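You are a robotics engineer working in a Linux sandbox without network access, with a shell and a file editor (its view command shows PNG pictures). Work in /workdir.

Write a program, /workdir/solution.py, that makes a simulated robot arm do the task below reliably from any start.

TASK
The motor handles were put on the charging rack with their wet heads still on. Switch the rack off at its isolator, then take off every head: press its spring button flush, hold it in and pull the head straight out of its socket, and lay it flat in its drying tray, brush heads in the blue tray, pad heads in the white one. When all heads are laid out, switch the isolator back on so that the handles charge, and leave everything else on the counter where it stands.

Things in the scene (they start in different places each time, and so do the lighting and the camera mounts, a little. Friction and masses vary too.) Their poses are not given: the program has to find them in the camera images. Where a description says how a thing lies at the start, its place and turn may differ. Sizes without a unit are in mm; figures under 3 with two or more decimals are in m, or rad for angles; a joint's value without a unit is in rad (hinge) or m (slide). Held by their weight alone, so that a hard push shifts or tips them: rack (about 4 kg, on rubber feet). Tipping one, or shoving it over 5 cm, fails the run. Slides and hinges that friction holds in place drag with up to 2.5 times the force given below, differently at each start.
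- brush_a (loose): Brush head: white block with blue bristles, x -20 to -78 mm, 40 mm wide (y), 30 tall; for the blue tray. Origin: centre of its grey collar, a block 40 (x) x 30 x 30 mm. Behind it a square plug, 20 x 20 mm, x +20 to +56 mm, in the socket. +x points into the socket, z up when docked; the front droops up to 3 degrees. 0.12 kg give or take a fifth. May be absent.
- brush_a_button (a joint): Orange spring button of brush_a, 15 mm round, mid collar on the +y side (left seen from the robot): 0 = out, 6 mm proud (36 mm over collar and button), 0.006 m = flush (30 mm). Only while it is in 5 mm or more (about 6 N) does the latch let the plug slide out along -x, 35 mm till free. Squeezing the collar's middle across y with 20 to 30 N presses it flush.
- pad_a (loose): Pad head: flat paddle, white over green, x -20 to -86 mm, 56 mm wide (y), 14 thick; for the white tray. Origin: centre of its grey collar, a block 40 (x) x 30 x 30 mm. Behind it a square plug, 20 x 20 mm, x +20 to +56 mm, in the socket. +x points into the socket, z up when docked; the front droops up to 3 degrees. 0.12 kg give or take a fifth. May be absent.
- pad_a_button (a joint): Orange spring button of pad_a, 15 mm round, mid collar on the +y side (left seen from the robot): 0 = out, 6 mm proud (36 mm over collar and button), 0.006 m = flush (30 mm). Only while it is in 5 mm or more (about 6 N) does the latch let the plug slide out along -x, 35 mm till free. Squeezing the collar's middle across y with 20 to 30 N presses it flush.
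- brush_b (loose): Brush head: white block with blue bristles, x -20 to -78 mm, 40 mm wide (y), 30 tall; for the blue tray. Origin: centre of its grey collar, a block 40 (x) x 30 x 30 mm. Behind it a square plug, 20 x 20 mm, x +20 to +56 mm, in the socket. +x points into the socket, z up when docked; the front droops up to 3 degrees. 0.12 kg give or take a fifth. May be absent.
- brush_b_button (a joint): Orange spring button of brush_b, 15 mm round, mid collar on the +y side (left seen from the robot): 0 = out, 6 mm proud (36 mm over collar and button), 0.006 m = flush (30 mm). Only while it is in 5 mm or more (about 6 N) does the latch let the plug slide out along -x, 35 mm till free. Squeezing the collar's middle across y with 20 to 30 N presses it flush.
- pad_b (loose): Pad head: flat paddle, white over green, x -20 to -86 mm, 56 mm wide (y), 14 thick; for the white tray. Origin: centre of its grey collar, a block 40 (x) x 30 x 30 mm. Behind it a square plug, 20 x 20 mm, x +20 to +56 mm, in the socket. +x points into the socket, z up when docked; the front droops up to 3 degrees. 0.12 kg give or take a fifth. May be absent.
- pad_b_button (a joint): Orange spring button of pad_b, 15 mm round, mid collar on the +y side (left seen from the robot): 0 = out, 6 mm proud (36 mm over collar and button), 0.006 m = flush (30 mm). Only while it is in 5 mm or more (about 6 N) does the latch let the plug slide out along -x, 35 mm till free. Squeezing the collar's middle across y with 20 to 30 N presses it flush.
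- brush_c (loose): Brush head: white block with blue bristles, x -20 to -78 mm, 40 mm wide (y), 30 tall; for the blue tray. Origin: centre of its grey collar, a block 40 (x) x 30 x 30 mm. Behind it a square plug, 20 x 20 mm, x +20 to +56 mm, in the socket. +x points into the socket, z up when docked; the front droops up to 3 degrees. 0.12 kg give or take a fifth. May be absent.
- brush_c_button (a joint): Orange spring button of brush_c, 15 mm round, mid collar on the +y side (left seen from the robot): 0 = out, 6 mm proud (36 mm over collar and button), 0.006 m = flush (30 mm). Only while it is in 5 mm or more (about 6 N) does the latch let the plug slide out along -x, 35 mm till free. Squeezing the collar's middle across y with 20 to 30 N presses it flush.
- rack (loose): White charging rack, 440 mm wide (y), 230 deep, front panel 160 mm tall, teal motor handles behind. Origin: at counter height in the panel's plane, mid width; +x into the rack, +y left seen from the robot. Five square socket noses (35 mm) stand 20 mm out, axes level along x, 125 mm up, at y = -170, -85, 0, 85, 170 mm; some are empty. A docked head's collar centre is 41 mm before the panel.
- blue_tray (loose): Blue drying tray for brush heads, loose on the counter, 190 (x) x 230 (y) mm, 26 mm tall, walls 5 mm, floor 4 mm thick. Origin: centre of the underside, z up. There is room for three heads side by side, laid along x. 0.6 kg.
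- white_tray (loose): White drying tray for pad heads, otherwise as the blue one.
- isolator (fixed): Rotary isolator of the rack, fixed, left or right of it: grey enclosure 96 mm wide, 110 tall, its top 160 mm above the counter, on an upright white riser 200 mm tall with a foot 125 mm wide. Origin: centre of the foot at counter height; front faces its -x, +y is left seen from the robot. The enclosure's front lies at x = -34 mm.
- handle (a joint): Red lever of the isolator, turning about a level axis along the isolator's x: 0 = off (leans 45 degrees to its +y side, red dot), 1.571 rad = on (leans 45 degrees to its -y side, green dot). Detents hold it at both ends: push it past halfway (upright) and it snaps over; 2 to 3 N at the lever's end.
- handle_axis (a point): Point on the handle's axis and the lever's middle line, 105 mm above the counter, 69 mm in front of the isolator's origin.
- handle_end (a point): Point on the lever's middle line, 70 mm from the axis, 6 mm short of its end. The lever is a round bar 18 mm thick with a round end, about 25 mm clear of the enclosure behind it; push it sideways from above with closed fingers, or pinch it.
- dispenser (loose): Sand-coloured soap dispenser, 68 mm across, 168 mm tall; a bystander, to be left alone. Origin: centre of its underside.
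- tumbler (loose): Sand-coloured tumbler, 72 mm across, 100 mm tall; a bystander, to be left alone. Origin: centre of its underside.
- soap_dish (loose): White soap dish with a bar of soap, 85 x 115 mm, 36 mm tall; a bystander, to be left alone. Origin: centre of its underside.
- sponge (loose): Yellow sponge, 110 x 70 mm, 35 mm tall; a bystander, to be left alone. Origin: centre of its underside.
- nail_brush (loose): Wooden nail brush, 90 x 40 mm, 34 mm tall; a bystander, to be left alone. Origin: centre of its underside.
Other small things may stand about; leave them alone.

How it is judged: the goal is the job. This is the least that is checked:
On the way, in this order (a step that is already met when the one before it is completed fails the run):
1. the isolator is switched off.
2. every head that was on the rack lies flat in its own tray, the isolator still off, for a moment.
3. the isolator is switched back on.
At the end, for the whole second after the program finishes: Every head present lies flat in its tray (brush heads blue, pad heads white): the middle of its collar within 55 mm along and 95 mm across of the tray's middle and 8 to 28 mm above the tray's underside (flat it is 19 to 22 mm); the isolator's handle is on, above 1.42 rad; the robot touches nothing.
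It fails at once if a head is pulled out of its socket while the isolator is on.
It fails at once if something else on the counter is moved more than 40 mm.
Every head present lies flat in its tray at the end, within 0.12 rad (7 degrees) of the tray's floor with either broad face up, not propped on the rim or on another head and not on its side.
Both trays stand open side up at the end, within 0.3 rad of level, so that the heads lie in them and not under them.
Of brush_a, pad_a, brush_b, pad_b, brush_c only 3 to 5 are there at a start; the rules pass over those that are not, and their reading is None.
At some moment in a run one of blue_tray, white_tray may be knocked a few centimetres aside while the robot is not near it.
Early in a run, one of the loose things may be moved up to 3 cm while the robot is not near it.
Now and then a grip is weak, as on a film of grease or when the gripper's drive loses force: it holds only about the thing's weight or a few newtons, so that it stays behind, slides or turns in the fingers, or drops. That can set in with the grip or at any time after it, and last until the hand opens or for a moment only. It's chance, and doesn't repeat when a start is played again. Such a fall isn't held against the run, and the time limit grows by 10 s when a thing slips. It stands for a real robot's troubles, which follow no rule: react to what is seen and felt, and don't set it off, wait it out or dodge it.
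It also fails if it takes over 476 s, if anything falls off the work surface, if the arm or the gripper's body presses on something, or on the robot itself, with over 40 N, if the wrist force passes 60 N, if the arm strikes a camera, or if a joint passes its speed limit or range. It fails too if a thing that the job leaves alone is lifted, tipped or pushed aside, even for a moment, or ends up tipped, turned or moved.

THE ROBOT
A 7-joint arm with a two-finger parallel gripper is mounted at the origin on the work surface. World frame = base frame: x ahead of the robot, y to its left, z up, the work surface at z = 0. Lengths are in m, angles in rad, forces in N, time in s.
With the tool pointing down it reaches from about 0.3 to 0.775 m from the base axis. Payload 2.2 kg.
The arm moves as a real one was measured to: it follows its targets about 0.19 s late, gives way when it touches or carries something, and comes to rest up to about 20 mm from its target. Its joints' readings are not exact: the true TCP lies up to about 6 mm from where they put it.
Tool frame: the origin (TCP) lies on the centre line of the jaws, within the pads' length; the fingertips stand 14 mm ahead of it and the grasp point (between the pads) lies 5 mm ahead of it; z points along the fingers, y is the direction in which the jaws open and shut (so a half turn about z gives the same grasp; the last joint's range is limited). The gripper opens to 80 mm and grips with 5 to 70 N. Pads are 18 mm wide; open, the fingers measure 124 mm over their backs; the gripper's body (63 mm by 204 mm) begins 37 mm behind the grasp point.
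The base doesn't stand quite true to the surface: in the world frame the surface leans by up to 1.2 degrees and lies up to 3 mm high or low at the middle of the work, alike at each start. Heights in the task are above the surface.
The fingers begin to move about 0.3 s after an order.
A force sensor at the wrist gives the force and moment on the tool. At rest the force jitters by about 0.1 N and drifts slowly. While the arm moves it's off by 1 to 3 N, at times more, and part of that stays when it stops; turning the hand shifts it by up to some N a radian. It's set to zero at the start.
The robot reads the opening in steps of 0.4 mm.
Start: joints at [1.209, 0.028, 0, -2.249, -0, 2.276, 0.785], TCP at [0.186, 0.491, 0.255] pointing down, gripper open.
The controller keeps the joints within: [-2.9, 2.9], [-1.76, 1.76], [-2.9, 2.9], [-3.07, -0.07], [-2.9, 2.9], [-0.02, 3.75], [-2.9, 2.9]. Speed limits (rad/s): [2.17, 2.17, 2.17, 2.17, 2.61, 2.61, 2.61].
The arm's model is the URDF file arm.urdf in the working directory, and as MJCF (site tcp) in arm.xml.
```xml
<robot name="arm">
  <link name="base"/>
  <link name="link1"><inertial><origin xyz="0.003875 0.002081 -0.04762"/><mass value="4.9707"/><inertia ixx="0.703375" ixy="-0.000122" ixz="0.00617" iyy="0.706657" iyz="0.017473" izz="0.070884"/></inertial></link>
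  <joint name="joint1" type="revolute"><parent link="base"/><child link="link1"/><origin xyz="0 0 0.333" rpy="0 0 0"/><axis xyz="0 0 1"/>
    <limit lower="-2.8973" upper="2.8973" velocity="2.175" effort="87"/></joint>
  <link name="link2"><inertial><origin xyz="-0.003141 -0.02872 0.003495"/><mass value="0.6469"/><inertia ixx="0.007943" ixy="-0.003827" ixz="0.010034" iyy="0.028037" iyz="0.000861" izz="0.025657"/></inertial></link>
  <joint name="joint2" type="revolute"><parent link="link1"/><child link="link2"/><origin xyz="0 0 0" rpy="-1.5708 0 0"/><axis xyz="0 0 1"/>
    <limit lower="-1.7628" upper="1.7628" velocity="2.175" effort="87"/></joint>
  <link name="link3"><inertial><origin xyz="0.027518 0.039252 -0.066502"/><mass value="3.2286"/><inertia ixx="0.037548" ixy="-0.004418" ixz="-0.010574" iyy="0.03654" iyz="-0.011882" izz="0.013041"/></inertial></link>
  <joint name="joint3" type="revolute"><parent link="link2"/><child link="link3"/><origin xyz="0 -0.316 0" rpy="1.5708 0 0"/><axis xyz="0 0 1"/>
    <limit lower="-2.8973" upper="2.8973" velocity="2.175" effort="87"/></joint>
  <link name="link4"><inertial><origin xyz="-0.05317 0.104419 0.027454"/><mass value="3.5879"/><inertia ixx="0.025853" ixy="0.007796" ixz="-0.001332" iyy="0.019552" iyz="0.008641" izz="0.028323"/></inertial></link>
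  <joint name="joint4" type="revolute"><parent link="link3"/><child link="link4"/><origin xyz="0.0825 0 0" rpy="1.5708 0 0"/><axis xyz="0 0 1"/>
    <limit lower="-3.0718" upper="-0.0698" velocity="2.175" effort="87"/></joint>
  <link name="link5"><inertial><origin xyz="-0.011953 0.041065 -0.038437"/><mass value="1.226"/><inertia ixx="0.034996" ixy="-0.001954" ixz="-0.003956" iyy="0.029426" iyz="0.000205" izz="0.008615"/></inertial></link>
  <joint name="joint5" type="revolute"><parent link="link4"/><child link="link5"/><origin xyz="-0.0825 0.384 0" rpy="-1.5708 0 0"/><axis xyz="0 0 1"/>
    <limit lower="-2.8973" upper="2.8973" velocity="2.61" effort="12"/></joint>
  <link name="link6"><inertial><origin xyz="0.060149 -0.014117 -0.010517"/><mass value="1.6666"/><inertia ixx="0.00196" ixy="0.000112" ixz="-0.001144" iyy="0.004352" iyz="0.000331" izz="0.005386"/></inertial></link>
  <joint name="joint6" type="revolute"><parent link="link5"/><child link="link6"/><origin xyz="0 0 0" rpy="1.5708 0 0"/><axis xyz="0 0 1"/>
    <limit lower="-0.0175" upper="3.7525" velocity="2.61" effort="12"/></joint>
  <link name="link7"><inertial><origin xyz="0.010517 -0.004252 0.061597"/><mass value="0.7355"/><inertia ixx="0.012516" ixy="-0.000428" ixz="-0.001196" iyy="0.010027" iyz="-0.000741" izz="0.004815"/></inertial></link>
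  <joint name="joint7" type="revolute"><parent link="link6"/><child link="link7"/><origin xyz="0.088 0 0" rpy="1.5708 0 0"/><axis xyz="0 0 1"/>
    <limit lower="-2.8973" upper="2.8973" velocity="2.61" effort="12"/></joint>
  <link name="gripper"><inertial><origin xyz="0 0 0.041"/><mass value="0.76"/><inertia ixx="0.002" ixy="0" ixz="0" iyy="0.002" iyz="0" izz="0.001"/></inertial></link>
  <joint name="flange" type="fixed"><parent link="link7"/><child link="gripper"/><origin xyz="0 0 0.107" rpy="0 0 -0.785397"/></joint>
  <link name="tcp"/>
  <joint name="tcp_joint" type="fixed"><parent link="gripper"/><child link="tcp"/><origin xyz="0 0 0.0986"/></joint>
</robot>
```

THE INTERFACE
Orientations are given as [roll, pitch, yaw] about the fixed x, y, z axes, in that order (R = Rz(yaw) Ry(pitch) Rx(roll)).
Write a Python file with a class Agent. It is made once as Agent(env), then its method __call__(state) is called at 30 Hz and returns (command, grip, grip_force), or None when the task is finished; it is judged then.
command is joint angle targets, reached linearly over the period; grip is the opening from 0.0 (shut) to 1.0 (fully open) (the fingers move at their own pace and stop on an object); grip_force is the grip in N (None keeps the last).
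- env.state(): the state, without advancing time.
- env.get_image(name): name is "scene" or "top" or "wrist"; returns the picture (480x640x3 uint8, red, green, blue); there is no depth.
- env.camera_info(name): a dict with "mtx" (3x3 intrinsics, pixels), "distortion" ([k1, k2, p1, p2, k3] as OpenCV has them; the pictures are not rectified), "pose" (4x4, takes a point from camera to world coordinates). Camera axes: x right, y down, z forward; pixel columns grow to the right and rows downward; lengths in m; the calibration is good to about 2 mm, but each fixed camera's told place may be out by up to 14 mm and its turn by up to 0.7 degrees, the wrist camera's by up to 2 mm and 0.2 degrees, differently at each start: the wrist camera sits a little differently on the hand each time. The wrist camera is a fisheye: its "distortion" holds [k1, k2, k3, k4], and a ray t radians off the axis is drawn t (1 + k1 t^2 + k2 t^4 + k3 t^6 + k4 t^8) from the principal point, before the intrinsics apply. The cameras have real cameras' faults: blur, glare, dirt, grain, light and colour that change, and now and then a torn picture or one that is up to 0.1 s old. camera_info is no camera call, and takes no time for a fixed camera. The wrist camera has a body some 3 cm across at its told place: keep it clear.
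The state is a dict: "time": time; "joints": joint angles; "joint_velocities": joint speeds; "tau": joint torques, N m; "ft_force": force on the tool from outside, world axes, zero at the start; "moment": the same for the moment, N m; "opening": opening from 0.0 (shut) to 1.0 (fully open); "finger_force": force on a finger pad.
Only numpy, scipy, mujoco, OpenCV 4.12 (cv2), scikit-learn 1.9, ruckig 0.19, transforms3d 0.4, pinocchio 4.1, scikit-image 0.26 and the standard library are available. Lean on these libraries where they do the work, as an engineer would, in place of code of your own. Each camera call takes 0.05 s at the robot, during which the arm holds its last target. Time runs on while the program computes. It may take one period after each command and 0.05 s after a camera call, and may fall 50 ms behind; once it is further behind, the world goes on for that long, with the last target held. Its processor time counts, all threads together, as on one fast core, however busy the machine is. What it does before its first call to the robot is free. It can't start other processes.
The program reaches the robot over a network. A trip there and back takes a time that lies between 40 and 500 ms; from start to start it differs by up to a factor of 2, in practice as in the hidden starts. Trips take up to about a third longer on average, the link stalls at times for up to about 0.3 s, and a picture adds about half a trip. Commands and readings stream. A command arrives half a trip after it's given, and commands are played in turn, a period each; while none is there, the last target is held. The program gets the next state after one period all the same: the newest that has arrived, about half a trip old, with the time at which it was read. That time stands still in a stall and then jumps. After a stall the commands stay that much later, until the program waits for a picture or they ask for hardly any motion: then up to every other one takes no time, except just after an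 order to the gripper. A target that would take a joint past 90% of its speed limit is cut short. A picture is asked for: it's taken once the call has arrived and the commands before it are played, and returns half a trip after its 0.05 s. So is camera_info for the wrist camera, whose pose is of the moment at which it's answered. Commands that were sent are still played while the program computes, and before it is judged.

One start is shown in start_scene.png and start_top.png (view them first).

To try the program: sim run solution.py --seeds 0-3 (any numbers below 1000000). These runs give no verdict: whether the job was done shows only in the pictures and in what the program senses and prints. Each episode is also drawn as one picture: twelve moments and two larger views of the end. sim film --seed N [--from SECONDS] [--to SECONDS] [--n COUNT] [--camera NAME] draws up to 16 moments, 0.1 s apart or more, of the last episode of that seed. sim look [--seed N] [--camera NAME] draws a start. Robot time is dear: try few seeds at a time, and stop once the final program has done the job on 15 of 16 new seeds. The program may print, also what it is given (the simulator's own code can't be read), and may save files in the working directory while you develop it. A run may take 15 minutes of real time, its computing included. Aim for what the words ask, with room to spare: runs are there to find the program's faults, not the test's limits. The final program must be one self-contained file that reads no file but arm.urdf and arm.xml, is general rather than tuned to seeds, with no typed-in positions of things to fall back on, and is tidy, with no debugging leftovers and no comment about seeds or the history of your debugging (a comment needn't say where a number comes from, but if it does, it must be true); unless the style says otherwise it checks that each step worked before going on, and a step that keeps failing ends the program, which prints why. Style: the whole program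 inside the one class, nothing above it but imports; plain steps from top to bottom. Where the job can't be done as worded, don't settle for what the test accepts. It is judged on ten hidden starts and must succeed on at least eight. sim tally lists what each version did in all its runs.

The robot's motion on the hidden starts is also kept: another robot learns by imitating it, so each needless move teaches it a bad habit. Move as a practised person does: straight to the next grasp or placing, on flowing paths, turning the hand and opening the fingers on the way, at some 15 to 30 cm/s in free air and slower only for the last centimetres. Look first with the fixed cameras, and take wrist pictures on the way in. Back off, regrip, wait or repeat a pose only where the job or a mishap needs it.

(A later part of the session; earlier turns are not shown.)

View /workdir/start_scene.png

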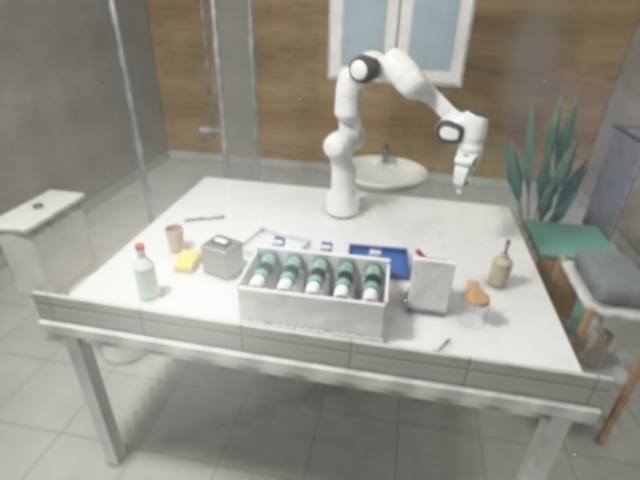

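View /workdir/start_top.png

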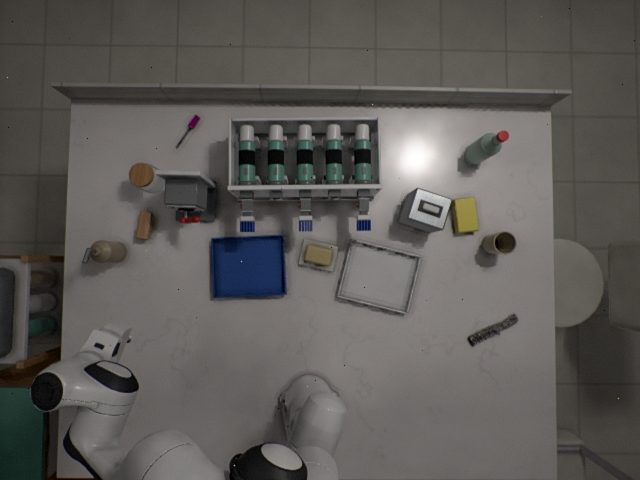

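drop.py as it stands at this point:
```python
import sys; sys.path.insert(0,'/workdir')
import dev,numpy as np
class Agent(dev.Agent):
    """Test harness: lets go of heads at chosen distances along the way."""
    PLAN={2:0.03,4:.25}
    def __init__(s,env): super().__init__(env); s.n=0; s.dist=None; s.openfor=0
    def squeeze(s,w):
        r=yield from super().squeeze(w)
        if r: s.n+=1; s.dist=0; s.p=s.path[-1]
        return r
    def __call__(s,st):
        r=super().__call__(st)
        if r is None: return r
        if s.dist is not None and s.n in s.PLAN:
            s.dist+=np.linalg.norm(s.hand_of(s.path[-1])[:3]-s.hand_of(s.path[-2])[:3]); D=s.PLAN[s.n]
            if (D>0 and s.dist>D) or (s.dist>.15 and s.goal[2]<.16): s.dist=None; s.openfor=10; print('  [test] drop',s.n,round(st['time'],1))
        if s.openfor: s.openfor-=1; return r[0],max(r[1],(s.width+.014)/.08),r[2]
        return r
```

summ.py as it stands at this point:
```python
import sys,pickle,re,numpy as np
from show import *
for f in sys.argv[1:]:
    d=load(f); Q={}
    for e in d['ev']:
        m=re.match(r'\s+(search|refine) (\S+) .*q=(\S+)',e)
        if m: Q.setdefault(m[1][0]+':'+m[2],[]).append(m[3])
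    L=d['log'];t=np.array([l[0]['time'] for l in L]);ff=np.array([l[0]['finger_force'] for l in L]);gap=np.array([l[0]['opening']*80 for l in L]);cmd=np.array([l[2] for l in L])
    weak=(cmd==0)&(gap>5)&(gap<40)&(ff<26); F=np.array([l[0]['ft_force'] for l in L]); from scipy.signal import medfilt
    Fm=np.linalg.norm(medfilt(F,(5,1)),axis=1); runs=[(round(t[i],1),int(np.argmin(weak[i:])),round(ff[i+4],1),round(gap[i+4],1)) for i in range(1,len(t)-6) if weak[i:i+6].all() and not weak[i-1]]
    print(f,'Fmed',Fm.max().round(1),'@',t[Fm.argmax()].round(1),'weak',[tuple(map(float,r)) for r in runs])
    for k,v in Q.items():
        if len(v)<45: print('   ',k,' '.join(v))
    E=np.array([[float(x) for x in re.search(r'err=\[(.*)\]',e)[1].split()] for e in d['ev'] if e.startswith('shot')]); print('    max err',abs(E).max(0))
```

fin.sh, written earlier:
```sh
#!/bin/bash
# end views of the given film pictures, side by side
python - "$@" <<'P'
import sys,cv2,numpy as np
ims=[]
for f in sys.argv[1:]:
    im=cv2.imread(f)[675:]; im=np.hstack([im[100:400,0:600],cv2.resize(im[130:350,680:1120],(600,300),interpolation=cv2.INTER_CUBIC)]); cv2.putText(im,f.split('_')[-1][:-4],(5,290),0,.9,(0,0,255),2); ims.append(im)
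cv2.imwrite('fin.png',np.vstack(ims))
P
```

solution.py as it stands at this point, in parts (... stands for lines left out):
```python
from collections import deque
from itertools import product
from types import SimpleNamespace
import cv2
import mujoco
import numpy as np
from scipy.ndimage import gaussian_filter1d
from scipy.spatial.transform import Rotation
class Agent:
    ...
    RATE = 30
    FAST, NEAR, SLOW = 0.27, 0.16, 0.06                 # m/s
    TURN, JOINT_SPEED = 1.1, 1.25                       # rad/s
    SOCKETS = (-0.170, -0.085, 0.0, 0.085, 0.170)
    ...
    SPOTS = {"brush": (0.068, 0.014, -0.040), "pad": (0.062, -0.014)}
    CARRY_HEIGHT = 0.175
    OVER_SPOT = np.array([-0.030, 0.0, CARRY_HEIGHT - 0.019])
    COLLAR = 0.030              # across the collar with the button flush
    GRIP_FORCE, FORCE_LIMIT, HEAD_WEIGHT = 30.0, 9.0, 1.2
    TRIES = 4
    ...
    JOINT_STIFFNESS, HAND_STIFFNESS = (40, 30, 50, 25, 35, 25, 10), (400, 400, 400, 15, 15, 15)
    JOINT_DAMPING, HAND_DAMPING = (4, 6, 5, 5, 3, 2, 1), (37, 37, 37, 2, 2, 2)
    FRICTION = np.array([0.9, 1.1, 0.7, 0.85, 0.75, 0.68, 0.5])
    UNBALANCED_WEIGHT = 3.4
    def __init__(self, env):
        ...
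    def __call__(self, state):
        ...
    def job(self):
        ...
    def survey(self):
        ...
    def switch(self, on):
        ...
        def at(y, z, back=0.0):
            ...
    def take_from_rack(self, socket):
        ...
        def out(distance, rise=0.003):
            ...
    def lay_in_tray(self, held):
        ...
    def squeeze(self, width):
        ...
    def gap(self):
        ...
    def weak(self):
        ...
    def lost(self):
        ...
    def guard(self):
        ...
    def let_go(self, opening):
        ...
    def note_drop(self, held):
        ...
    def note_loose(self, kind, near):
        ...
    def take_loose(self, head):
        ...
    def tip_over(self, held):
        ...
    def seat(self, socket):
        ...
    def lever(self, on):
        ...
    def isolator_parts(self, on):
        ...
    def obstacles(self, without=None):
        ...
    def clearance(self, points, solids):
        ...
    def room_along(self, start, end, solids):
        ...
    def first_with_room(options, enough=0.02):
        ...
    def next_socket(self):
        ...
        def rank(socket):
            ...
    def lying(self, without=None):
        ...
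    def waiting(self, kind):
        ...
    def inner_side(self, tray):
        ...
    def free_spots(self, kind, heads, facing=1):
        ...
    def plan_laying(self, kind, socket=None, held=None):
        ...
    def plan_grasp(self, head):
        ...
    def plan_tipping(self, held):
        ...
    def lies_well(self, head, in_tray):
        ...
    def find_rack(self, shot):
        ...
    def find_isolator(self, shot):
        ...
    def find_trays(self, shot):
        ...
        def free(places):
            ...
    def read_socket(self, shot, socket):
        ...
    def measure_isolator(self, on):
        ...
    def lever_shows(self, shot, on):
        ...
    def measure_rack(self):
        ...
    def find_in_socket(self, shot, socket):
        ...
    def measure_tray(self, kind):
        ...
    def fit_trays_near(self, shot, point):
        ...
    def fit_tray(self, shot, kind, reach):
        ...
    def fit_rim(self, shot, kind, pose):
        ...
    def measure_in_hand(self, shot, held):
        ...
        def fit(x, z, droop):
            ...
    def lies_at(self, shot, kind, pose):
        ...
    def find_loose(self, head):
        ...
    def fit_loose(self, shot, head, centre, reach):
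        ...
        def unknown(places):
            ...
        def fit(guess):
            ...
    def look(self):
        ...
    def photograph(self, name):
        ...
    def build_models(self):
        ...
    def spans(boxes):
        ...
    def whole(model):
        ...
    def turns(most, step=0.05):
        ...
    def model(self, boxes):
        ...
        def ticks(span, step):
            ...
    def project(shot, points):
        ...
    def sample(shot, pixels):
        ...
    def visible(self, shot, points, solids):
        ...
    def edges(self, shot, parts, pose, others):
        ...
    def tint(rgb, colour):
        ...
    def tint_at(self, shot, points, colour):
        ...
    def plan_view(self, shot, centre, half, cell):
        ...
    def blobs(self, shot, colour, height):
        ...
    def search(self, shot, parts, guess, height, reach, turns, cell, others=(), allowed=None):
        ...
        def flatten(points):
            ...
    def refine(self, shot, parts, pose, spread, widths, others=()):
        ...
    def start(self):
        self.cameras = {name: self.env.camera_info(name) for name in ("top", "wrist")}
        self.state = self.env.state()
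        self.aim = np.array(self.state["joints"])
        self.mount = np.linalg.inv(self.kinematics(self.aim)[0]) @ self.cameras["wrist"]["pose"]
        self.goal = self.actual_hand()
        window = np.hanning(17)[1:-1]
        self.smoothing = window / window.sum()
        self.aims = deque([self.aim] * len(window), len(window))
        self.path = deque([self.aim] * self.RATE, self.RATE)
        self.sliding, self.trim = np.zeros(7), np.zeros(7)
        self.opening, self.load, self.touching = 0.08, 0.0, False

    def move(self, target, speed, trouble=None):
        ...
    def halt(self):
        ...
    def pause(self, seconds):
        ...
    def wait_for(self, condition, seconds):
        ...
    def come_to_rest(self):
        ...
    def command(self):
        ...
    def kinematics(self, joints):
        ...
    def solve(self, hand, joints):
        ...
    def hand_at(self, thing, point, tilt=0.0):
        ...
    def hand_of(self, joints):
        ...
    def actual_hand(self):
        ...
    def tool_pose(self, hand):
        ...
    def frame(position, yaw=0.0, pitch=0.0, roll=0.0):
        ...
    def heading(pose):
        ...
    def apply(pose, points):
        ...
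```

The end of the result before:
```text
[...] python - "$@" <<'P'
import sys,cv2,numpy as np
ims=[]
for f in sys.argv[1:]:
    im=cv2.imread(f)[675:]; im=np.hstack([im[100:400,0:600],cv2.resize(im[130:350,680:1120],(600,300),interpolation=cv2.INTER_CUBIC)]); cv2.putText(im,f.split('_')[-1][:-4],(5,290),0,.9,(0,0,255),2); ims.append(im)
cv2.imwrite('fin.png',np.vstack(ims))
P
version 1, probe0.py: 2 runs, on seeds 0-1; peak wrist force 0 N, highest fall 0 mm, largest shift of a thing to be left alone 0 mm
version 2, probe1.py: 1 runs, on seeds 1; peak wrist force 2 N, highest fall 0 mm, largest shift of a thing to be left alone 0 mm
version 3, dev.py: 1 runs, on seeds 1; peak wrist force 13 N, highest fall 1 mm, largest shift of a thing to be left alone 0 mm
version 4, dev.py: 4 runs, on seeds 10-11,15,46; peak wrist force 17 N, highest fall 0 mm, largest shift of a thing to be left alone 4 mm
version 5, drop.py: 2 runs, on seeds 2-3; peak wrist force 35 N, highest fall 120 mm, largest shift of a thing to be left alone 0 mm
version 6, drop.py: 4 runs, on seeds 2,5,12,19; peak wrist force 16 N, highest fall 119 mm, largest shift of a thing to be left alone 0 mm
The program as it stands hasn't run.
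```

```bash
cd /workdir && cat ed.py; python - <<'P'
from ed import edit
edit([("self.opening, self.load, self.touching = 0.08, 0.0, False","self.opening, self.width, self.load, self.touching = 0.08, self.COLLAR, 0.0, False")],'solution.py')
P
ls *.txt; grep -h -i "shift" *.txt | head -20; sim run drop.py --seeds 5,12 | tee out.txt
```

```text
def edit(pairs,fn='solution.py'):
    s=open(fn).read()
    for a,b in pairs:
        assert s.count(a)==1,(s.count(a),a)
        s=s.replace(a,b)
    open(fn,'w').write(s)
out.txt
seed 5: ran (99.62 s, 4.91 s of it while the program computed)
  peaks (forces smoothed over 0.04 s; joint_speed as a share of its limit): {'wrist_N': 25.59, 'joint_speed': 0.5}
  printed:
      [test] drop 2 25.7
    A pad head slipped from the fingers.
    The head from socket 5 fell.
      [test] drop 4 48.7
    A brush head slipped from the fingers.
    A brush head slipped from the fingers.
    Done. Heads laid out: brush, pad, brush, pad, brush
    /workdir/data/r_22350467_214.pkl
seed 12: ran (83.23 s, 4.67 s of it while the program computed)
  peaks (forces smoothed over 0.04 s; joint_speed as a share of its limit): {'wrist_N': 28.51, 'joint_speed': 0.5}
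  printed:
      [test] drop 2 22.4
    A pad head slipped from the fingers.
    The head from socket 2 fell.
      [test] drop 4 45.4
    The head slipped or met something on the way down.
    Done. Heads laid out: pad, brush, brush, pad
    /workdir/data/r_22350464_215.pkl
seed 5 drawn, picture: /workdir/pics/film_16_5.png
seed 12 drawn, picture: /workdir/pics/film_16_12.png
2 run
```

```bash
cd /workdir && python summ.py $(grep -o '/workdir/data/r_.*' out.txt); ./fin.sh $(grep -o '/workdir/pics.*' out.txt); sim tally | tail -3; cat evs.py seg.py show.py
```

View /workdir/fin.png

```text
/workdir/data/r_22350467_214.pkl Fmed 20.1 @ 66.5 weak [(2.3, 10.0, 0.0, 24.9), (55.4, 26.0, 3.9, 39.8), (92.6, 11.0, 0.0, 24.9)]
    s:find_rack 0.75
    r:find_rack 0.88
    s:find_isolator 0.60 0.15
    s:find_trays 0.99 0.62
    s:read_socket 0.50 0.50 0.48 0.43 0.41 0.38 0.35 0.42 0.40 0.38 0.43 0.35 0.39 0.40 0.40
    s:measure_isolator 0.64
    r:measure_isolator 0.82
    s:measure_rack 0.73 0.69 0.71 0.75 0.74 0.79
    r:measure_rack 0.80 0.70 0.72 0.82 0.75 0.80
    s:fit_tray 0.92 0.44 0.59 1.04 0.72 1.03 0.54 0.84
    r:lies_at 0.54 0.62 0.68
    s:find_in_socket 0.14
    s:fit_loose 0.47 0.33 0.24 0.28 0.35 0.35 0.33 0.36 0.53 0.28 0.30 0.36 0.32 0.36 0.32 0.34 0.79 0.40 0.47 0.57 0.70 0.48 0.43 0.56 0.79 0.40 0.46 0.59 0.70 0.49 0.43 0.57 0.87 0.53 0.51 0.54 0.80 0.54 0.51 0.55
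    max err [ 1.707  3.058 25.706  5.732  5.69   6.4  ]
/workdir/data/r_22350464_215.pkl Fmed 27.5 @ 65.6 weak [(2.2, 11.0, 0.0, 24.9), (46.4, 8.0, 0.0, 27.5), (75.4, 11.0, 0.0, 26.0)]
    s:find_rack 0.73
    r:find_rack 0.82
    s:find_isolator 0.65 0.21
    s:find_trays 0.99 0.71
    s:read_socket 0.03 0.38 0.42 0.39 0.42 0.33 0.42 0.40 0.22 0.37 0.39 0.23 0.39 0.01 0.50 0.42 0.43
    s:measure_isolator 0.68
    r:measure_isolator 0.73
    s:measure_rack 0.72 0.72 0.74 0.71 0.77 0.78
    r:measure_rack 0.77 0.78 0.76 0.77 0.77 0.81
    s:fit_tray 0.56 0.91 0.87 0.98 0.99 1.01 0.60 0.62
    r:lies_at 0.73 0.71
    s:find_in_socket 0.26
    s:fit_loose 0.57 0.33 0.34 0.39 0.39 0.39 0.39 0.39 0.75 0.49 0.47 0.53 0.82 0.51 0.45 0.52 0.84 0.51 0.47 0.54 0.81 0.48 0.45 0.50 0.63 0.36 0.32 0.34 0.38 0.40 0.36 0.40 0.53 0.29 0.30 0.28 0.34 0.34 0.28 0.39
    max err [2.357 3.179 2.334 6.105 3.664 5.276]
version 6, drop.py: 4 runs, on seeds 2,5,12,19; peak wrist force 16 N, highest fall 119 mm, largest shift of a thing to be left alone 0 mm
version 7, drop.py: 2 runs, on seeds 5,12; peak wrist force 28 N, highest fall 132 mm, largest shift of a thing to be left alone 0 mm
The program as it stands hasn't run.
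import pickle,sys
for e in pickle.load(open(sys.argv[1],'rb'))['ev']:
    if 'read_s' in e or 'search find_loose' in e or 'refine fit ' in e or 'search fit_tray' in e or 'search measure' in e: continue
    print(e)
from show import *
d=load(sys.argv[1]); a,b=map(float,sys.argv[2:4])
for l in d['log'][::int(sys.argv[4]) if len(sys.argv)>4 else 4]:
    s=l[0]
    if a<s['time']<b: print(f"{s['time']:.2f} gap {s['opening']*80:.1f} cmd {l[2]*80:.0f} ff {s['finger_force']:.1f}",s['ft_force'].round(1),(A.hand_of(s['joints'])[:3]*1e3).round())
import sys,pickle,numpy as np,solution,cv2
from plot import plot
from types import SimpleNamespace
np.set_printoptions(precision=3,suppress=True,linewidth=170)
A=solution.Agent(None)
def load(f): return pickle.load(open(f,'rb'))
def shot(d):
    s=SimpleNamespace(**d); s.image=cv2.GaussianBlur(d['image'].astype('f'),(0,0),.9 if s.fisheye else .5)/d['gain'].astype('f'); return s
def sheet(d,idx,fn,cols=4):
    ims=[]
    for i in idx:
        im=np.clip(shot(d['shots'][i]).image[20:400,80:560,::-1]*190,0,255).astype('uint8').copy(); cv2.putText(im,str(i),(5,370),0,.8,(0,0,255),2); ims.append(im)
    ims+=[ims[0]*0]*(-len(ims)%cols); cv2.imwrite(fn,np.vstack([np.hstack(ims[i:i+cols]) for i in range(0,len(ims),cols)]))
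def series(d):
    L=d['log'];t=np.array([l[0]['time'] for l in L]);H=np.array([A.hand_of(l[0]['joints']) for l in L]);R=np.array([A.hand_of(l[3]) for l in L])
    E=np.array([H[i]-R[max(0,i-27):i+1][np.linalg.norm((R[max(0,i-27):i+1]-H[i])[:,:3],axis=1).argmin()] for i in range(len(L))])
    return t,H,R,E
if __name__=='__main__':
    d=load(sys.argv[1]);L=d['log']
    t,H,R,E=series(d); g=lambda k:np.array([l[0][k] for l in L]); s=slice(None)
    if len(sys.argv)>3: s=(t>float(sys.argv[2]))&(t<float(sys.argv[3]))
    V=np.array([np.linalg.norm(A.kinematics(l[0]['joints'])[1][:3]@l[0]['joint_velocities']) for l in L])
    plot([(n,t[s],[y[s] for y in ys]) for n,ys in [('pos',H[:,:3].T),('speed',[V]),('err mm',E[:,:3].T*1e3),('err ang',E[:,3:].T),('F',g('ft_force').T),('M',g('moment').T),('gap/ff',[g('opening')*80,g('finger_force'),np.array([l[2]*80 for l in L])]),('trim',np.array([l[4] for l in L]).T)]],'m.png')
    sheet(d,range(len(d['shots'])),'m2.png')
```

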